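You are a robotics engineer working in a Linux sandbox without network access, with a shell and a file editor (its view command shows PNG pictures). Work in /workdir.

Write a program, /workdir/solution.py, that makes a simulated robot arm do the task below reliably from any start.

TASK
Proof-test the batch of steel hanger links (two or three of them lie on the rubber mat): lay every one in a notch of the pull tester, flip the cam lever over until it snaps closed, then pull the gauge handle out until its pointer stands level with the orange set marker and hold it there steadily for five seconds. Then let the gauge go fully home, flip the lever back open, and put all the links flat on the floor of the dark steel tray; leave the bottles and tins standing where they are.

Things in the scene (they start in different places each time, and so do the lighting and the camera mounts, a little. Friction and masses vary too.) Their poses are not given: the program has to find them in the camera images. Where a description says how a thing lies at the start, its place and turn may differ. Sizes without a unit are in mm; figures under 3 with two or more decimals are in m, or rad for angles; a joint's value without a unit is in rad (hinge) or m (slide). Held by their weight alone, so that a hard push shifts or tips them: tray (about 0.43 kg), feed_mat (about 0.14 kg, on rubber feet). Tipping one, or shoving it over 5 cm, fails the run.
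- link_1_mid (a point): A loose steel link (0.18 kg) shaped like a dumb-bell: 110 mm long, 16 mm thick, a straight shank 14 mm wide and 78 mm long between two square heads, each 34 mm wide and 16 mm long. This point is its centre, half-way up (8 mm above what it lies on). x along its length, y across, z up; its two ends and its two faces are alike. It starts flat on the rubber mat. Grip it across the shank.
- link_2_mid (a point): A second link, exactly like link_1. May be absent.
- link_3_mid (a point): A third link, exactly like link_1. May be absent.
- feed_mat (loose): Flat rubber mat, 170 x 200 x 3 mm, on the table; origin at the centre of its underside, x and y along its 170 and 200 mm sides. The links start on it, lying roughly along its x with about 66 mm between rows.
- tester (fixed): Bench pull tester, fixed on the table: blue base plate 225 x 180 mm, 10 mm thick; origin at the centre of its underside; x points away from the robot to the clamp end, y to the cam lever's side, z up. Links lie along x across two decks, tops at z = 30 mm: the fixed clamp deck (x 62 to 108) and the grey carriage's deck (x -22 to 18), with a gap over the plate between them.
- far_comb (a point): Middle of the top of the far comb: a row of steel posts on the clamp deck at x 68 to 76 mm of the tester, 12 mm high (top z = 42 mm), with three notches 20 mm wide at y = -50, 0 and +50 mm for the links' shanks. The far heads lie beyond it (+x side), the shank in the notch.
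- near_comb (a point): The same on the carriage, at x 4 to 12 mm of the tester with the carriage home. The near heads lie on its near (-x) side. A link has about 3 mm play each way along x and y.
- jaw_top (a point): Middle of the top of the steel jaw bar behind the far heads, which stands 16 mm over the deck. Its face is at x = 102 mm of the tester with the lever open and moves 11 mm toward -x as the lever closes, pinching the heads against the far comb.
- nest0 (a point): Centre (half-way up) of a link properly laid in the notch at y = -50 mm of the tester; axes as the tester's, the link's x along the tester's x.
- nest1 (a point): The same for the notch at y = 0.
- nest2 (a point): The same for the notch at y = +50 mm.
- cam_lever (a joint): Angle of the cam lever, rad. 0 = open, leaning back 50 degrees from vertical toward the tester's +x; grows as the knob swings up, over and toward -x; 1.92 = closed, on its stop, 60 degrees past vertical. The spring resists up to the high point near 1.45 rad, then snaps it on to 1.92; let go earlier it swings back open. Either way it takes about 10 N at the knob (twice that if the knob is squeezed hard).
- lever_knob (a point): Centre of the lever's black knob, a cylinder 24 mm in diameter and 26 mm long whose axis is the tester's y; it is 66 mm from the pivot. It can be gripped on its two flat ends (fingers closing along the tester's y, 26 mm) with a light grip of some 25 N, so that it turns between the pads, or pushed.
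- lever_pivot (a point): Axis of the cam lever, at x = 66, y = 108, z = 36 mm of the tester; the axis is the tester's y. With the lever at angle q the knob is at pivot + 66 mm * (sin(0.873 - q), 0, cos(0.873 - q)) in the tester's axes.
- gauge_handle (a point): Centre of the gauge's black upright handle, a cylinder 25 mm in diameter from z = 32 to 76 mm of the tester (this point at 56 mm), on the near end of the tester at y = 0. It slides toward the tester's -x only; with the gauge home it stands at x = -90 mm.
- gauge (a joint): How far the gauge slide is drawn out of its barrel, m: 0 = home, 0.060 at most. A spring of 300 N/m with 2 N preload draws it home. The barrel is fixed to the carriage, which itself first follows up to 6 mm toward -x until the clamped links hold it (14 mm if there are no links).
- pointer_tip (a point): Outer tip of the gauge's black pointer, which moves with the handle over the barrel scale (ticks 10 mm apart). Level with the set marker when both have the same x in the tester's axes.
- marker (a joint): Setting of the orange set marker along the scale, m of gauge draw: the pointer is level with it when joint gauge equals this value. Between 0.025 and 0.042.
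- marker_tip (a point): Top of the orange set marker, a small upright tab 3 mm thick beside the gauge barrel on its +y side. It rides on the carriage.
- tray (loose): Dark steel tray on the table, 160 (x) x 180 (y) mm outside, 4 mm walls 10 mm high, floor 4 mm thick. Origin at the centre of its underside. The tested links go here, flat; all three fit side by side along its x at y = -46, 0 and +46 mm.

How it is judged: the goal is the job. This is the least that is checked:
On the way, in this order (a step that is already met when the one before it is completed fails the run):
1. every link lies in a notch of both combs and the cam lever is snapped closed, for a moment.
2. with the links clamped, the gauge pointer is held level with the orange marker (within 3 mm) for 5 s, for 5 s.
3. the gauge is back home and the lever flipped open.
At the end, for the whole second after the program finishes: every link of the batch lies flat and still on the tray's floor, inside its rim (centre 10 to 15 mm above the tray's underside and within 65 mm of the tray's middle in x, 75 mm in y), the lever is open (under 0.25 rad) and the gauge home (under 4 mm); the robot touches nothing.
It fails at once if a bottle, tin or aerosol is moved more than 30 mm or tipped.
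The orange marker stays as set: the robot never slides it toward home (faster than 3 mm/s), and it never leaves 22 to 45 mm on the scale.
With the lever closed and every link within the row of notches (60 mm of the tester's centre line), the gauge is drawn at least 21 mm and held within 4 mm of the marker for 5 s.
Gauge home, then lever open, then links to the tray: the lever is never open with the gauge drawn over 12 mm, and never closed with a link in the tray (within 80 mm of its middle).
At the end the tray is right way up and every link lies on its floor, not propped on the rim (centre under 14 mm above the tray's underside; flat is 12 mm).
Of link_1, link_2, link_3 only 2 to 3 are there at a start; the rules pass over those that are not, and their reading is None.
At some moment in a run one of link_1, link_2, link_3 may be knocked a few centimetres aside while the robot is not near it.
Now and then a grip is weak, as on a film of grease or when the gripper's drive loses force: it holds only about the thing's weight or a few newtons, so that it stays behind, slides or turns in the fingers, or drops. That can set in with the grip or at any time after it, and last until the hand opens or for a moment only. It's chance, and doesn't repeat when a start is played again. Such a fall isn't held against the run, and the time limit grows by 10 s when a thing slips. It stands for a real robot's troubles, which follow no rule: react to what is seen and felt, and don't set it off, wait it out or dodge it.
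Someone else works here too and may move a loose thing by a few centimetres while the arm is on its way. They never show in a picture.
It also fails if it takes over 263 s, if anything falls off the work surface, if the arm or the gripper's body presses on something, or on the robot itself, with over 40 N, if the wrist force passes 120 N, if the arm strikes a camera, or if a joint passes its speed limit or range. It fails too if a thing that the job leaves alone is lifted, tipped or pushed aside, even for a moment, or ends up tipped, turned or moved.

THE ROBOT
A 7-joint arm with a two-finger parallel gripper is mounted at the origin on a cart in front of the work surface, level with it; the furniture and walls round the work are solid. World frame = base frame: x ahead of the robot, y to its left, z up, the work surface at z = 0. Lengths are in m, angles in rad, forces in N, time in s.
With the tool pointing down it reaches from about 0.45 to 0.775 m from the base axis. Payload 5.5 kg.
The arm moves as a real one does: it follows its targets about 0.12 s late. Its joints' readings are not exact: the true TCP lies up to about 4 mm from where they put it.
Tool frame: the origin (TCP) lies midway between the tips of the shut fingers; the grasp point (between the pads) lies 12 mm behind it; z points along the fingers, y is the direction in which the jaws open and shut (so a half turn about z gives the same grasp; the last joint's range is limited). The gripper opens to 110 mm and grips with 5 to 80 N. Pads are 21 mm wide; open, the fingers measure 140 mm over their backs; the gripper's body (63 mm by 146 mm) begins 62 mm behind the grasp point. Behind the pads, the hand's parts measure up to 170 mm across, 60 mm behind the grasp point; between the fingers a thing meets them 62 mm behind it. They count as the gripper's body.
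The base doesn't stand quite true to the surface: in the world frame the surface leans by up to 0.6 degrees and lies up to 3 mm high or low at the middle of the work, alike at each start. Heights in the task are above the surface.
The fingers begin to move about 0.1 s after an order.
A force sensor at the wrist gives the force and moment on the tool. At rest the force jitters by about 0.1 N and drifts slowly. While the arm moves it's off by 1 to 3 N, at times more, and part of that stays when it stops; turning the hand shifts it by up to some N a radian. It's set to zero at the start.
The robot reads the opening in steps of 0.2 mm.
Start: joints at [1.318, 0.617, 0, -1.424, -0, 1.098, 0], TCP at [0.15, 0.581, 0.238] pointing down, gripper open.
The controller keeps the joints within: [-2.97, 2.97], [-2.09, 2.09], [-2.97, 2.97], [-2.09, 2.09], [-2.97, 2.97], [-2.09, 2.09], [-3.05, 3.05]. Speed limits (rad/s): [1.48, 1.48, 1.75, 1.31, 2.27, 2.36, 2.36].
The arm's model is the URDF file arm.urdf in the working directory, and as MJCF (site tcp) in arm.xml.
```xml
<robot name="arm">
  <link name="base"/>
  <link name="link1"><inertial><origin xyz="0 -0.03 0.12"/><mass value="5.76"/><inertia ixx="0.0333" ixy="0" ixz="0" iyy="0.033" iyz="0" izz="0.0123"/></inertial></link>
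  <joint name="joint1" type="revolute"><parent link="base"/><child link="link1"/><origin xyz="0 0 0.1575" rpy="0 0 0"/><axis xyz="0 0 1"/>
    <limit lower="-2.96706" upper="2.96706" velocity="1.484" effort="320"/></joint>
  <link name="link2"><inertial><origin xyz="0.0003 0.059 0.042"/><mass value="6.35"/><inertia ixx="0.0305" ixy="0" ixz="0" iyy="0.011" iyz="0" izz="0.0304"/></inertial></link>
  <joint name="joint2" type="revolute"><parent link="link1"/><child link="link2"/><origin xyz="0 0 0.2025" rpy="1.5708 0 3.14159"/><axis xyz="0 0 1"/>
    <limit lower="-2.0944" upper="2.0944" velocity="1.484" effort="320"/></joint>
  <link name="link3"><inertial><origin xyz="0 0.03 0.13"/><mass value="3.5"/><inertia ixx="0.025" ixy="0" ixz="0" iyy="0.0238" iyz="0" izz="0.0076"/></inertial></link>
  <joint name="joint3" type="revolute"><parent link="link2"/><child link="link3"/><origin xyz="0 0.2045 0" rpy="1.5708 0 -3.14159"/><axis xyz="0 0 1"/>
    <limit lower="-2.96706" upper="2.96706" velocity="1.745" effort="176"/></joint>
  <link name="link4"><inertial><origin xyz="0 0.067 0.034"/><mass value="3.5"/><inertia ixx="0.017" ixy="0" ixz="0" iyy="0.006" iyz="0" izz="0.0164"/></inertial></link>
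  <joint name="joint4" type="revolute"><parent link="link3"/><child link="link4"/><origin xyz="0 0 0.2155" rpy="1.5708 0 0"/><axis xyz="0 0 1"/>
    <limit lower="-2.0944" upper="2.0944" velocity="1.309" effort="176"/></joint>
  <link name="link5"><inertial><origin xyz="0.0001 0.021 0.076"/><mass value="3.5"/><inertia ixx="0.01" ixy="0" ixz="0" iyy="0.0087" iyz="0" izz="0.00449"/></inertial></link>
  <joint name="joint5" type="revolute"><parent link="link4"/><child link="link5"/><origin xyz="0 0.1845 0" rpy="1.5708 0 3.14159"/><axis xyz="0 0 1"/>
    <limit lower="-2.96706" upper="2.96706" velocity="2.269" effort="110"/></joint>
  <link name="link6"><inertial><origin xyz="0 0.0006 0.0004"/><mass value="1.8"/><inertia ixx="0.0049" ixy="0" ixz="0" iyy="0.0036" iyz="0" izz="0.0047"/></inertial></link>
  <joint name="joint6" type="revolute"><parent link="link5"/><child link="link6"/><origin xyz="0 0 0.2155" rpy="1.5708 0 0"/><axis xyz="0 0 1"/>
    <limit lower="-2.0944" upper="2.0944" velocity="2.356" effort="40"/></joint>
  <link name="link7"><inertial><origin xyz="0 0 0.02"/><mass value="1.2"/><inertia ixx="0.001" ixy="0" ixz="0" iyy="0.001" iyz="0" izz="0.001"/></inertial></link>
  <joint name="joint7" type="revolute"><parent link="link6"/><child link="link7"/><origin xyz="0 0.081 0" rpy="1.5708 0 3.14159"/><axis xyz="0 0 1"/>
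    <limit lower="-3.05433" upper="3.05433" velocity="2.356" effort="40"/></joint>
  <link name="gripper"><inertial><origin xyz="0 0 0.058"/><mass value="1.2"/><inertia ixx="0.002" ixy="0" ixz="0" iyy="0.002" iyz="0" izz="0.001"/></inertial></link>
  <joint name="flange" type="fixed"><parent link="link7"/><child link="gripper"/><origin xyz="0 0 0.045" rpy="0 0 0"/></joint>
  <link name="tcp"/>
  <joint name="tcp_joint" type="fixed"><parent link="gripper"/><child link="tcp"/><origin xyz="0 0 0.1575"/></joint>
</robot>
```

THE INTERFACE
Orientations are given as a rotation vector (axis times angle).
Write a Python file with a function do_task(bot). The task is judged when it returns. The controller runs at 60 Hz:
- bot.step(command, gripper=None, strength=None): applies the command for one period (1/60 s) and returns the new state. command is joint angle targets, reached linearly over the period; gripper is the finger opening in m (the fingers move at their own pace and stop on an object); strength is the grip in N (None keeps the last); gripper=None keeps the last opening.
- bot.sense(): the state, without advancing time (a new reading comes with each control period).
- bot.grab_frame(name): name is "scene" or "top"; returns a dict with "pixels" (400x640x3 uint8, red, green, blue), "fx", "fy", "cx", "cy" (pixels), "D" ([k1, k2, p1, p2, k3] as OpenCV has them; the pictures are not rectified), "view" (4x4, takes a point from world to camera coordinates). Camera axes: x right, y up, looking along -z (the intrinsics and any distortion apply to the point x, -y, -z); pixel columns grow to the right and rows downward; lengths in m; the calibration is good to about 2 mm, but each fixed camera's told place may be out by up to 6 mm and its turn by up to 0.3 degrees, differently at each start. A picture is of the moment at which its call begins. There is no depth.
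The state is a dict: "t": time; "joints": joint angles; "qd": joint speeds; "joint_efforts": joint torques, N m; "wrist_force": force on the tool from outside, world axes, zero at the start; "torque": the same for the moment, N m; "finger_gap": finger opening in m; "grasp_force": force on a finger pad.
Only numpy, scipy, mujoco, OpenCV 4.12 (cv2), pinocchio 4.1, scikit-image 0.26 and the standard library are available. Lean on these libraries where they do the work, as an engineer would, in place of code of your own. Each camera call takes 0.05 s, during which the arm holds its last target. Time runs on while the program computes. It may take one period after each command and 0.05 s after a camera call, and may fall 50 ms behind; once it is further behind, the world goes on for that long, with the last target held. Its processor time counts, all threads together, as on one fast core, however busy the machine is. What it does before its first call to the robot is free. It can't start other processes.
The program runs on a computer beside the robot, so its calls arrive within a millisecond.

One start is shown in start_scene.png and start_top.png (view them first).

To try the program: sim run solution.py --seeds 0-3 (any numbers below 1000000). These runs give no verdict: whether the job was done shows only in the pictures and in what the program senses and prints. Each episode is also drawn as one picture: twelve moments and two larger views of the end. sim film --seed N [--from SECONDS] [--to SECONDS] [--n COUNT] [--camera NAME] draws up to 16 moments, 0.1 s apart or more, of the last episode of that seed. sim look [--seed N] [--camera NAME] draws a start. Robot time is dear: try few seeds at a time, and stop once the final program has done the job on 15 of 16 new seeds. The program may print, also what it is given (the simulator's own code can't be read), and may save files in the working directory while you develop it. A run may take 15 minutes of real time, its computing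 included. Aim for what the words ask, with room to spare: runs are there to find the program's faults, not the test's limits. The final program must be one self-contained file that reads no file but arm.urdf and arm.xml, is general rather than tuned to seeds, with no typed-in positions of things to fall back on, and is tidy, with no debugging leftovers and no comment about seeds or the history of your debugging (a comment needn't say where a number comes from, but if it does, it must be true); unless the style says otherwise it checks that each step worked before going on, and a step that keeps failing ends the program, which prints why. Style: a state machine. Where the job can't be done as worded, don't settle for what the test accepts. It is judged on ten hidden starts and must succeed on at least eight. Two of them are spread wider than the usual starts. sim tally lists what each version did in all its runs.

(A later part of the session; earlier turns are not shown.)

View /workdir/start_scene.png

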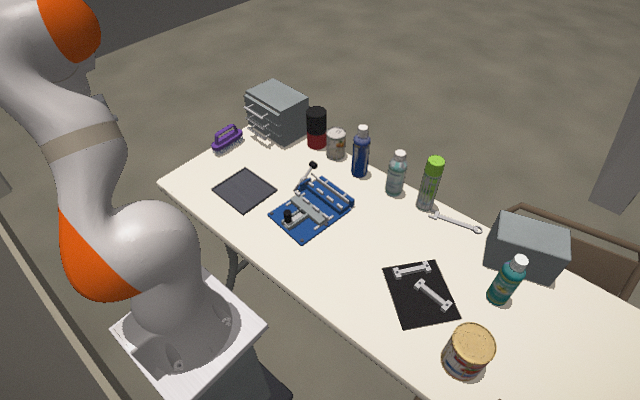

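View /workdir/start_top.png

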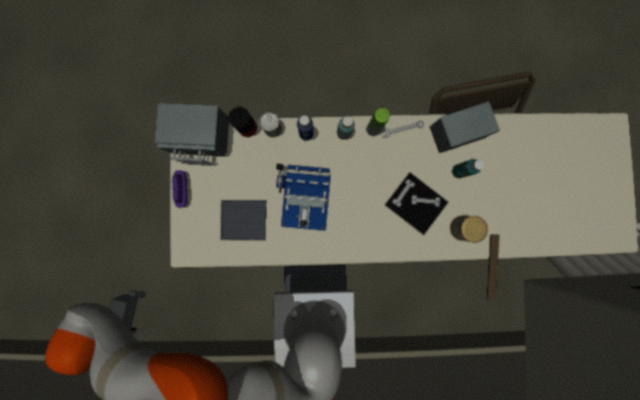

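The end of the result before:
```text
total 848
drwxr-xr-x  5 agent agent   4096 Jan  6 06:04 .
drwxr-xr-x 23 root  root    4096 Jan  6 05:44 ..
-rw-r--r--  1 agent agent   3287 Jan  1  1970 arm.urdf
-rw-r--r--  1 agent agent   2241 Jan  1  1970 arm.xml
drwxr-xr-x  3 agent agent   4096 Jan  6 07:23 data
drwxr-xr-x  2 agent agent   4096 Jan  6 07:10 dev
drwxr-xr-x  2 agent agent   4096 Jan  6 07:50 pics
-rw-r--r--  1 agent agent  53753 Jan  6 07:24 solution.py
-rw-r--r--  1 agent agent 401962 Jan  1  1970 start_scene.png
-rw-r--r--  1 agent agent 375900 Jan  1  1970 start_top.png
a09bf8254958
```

```bash
cd /workdir && sim film --seed 305 --from 0 --to 160.5 --n 2 --camera scene; sim film --seed 305 --from 0 --to 0 --n 1 --camera top; python3 -c "
import cv2,glob
for f in sorted(glob.glob('pics/part_*_305.png')): print(f, cv2.imread(f).shape)"
```

```text
picture: /workdir/pics/part_3_305.png
picture: /workdir/pics/part_4_305.png
pics/part_2_305.png (900, 1200, 3)
pics/part_3_305.png (450, 1200, 3)
pics/part_4_305.png (450, 1200, 3)
```

```bash
cd /workdir && cat > dev/shift.py <<'E'
import subprocess,cv2,numpy as np,glob
rows=[]
for s in range(300,315):
    row=[]
    for cam in ('top','scene'):
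        o=subprocess.run(f'sim film --seed {s} --from 0 --to 999 --n 2 --camera {cam}',shell=True,capture_output=True,text=True).stdout
        im=cv2.imread(o.split('picture: ')[1].strip()).astype(int)
        d=np.abs(im[:,:600]-im[:,600:]).max(2)
        a=im[:,:600]//3
        a[...,2]=np.clip(a[...,2]+d*6,0,255)
        row.append(a[80:300,120:520] if cam=='top' else a[80:440,120:590][::1])
    t=np.zeros((360,400,3),int); t[:220]=row[0]
    r=np.hstack([t,row[1]]).astype(np.uint8).copy(); cv2.putText(r,str(s),(10,300),0,1.5,(0,255,0),2); rows.append(r)
rows.append(rows[0]*0)
for k in range(2):
    R=rows[8*k:8*k+8]
    cv2.imwrite(f'pics/diff{k}.png',np.vstack([np.hstack(R[i:i+2]) for i in range(0,8,2)]))
E
python3 dev/shift.py
```

View /workdir/pics/diff0.png

View /workdir/pics/diff1.png

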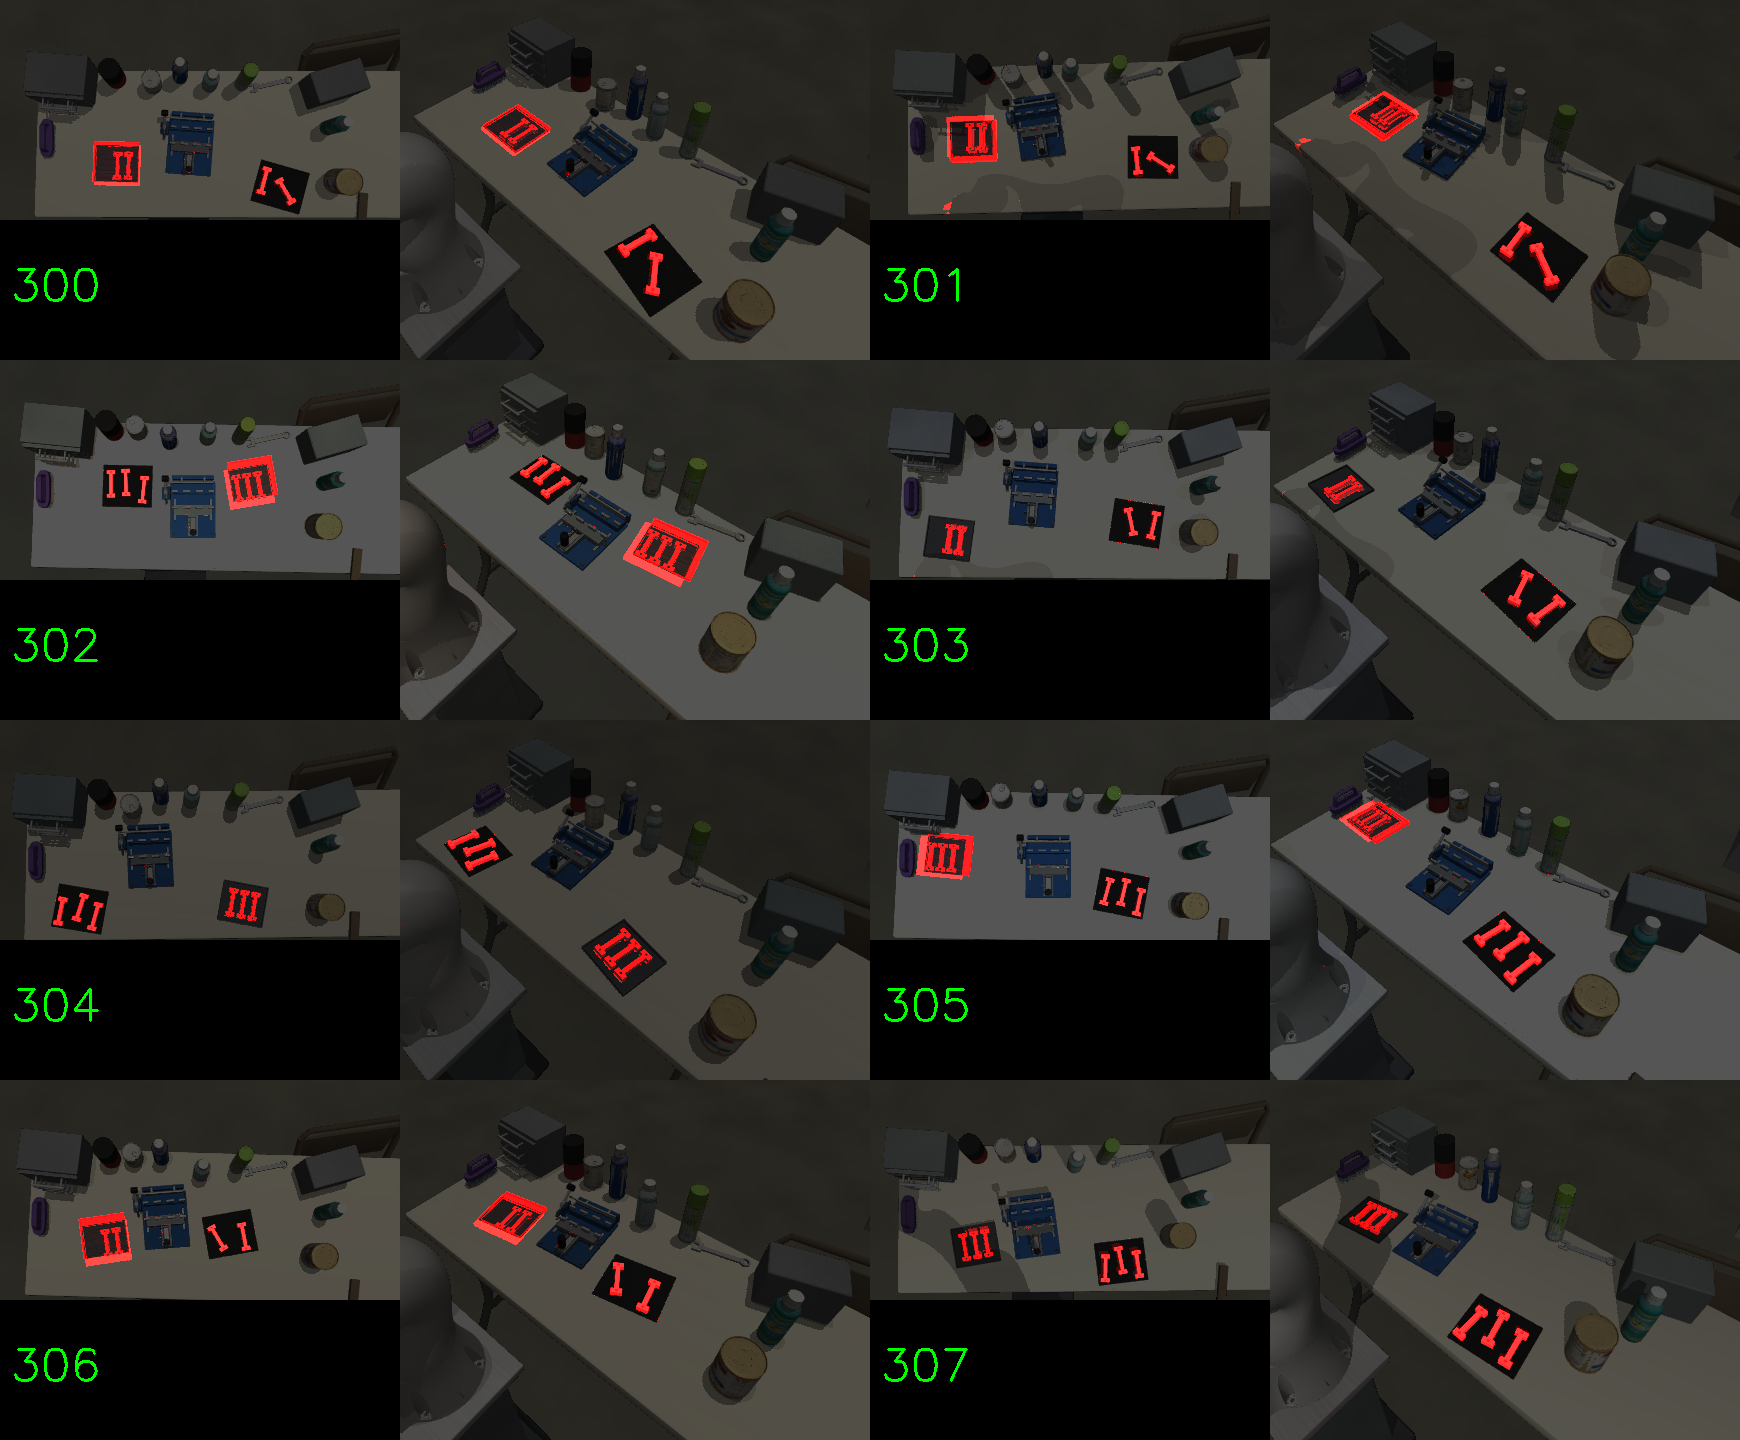

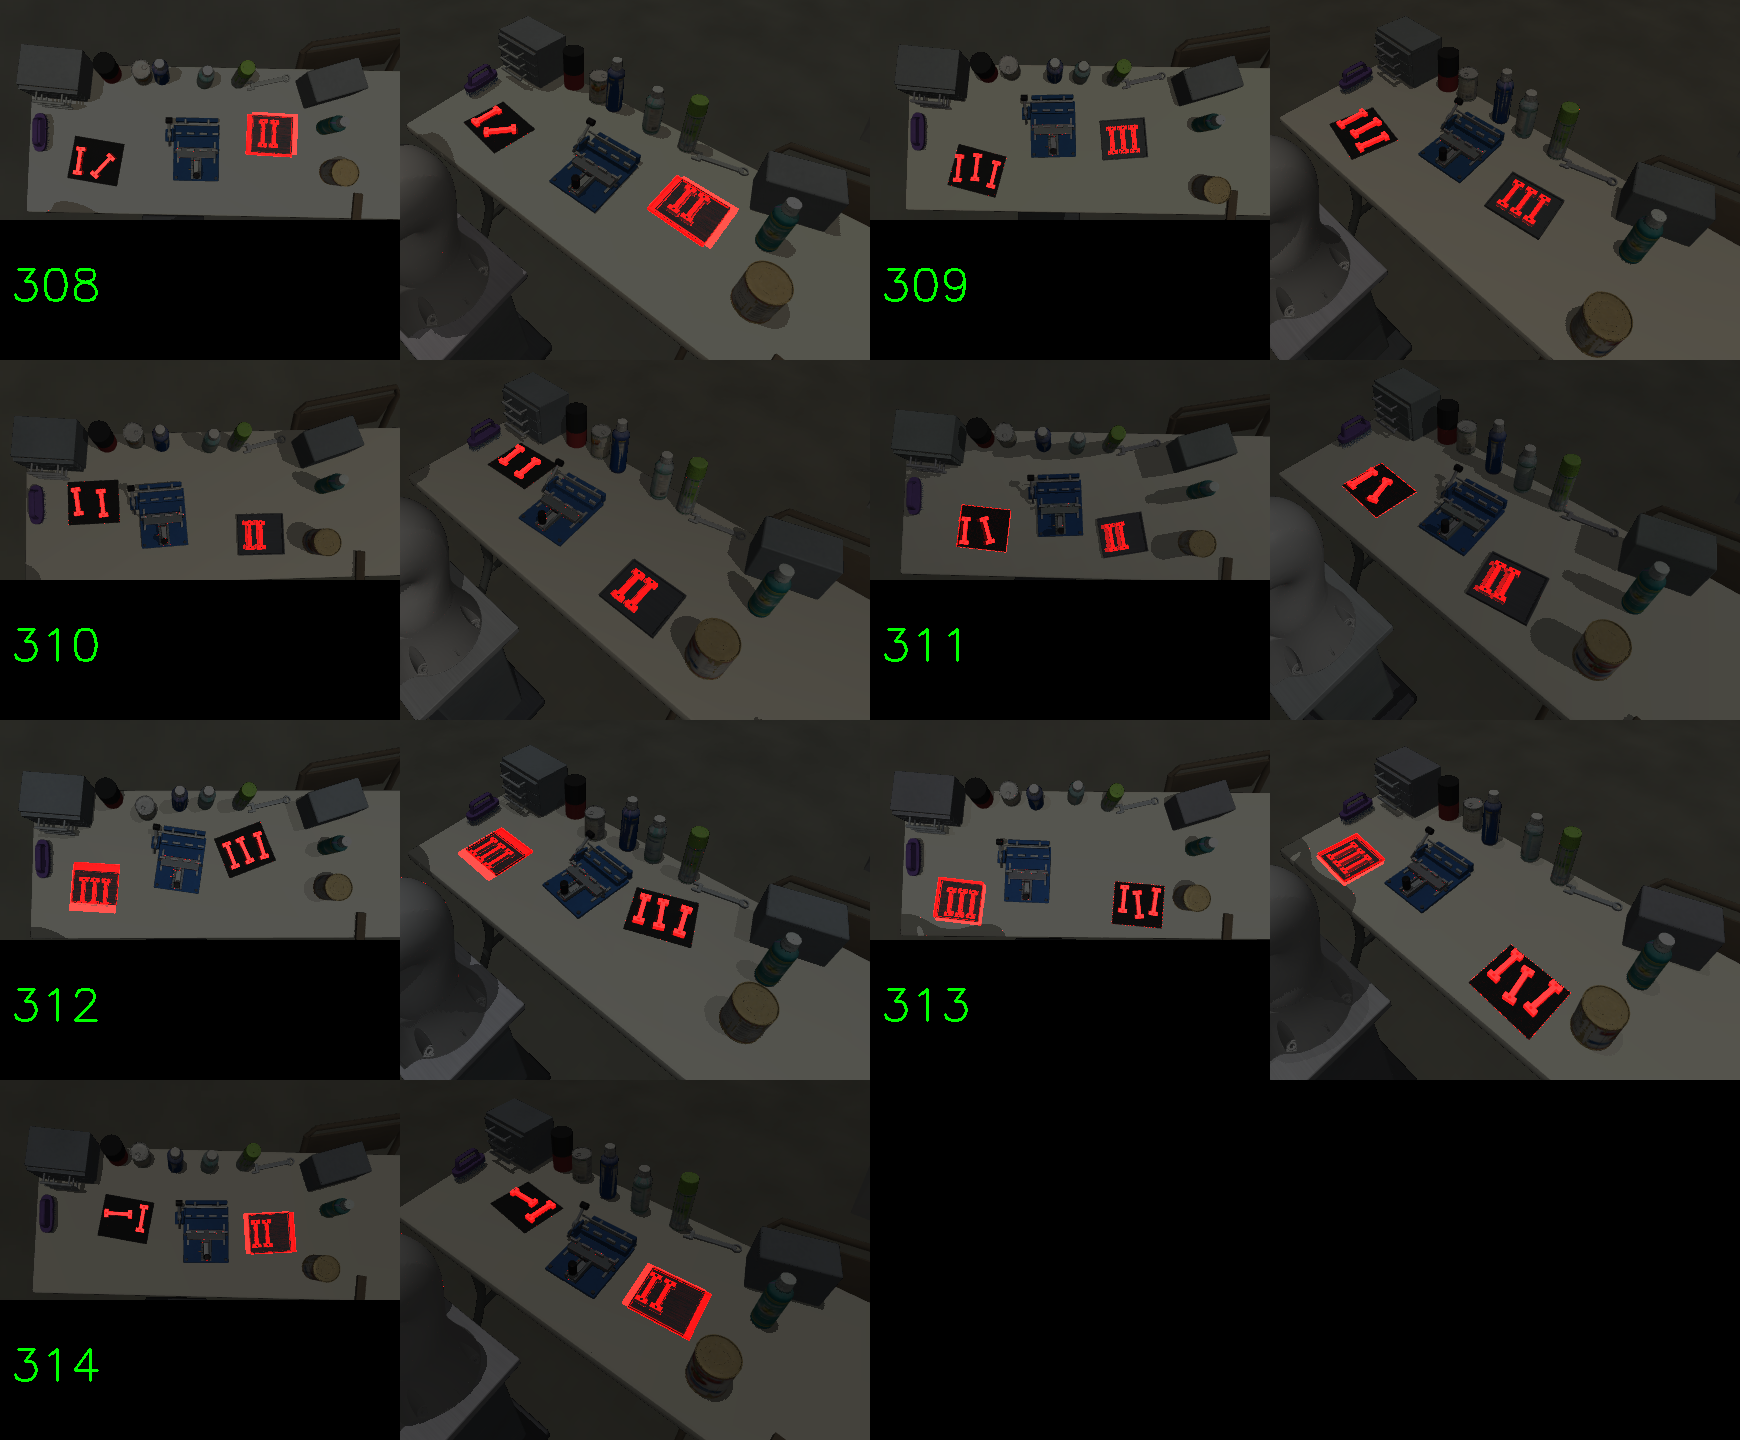

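```bash
cd /workdir && cat > dev/shift2.py <<'E'
import subprocess,cv2,numpy as np
def pair(s,a,b,cam):
    o=subprocess.run(f'sim film --seed {s} --from {a} --to {b} --n 2 --camera {cam}',shell=True,capture_output=True,text=True).stdout
    im=cv2.imread(o.split('picture: ')[1].strip()).astype(int); return im[:,:600],im[:,600:]
rows=[]
for s,a,b,cam in ((311,0,32.6,'top'),(311,32.6,33.6,'top'),(311,33.6,999,'top'),(311,0,32.6,'scene'),(311,32.6,33.6,'scene'),(311,33.6,999,'scene')):
    A,B=pair(s,a,b,cam); d=np.abs(A-B).max(2); v=B//3; v[...,2]=np.clip(v[...,2]+6*d,0,255)
    v=v.astype(np.uint8).copy(); cv2.putText(v,f'{s} {a}-{b}',(200,40),0,1,(0,255,0),2); rows.append(v)
cv2.imwrite('pics/diff2.png',np.vstack([np.hstack(rows[:3]),np.hstack(rows[3:])]))
A,B=pair(309,0,999,'scene'); d=np.abs(A-B).max(2)[160:260,395:440]; print('309 aerosol',(d>8).sum(),d.max())
E
python3 dev/shift2.py
```

View /workdir/pics/diff2.png

```text
309 aerosol 1 40
```

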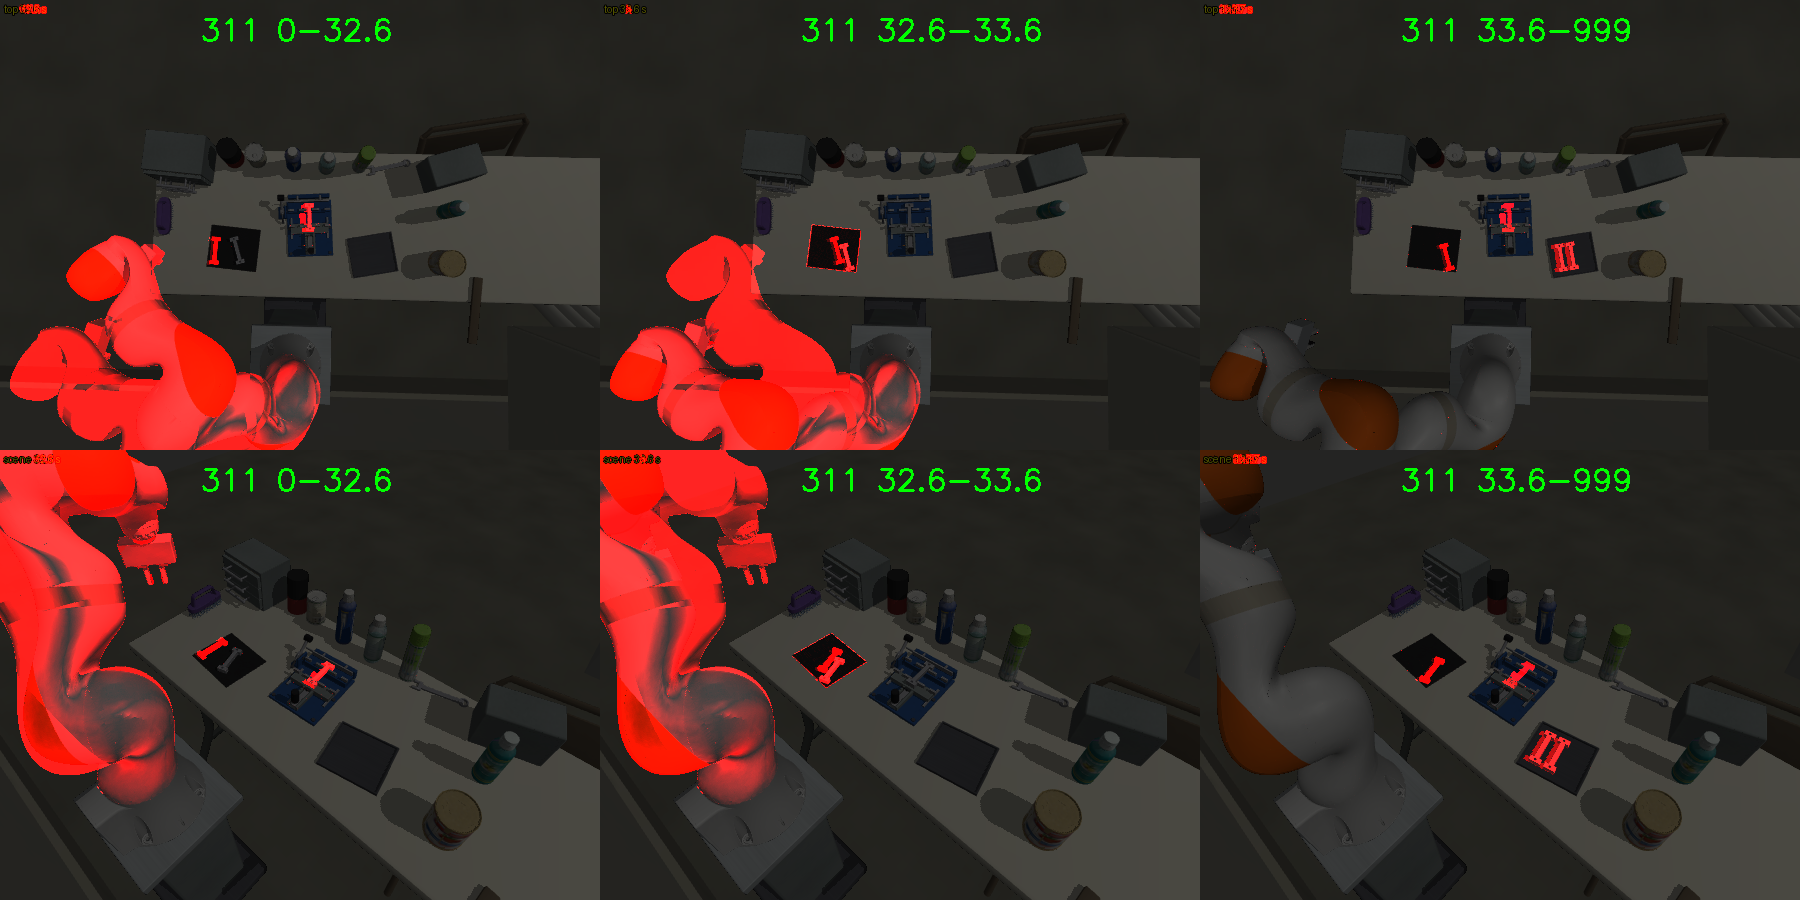

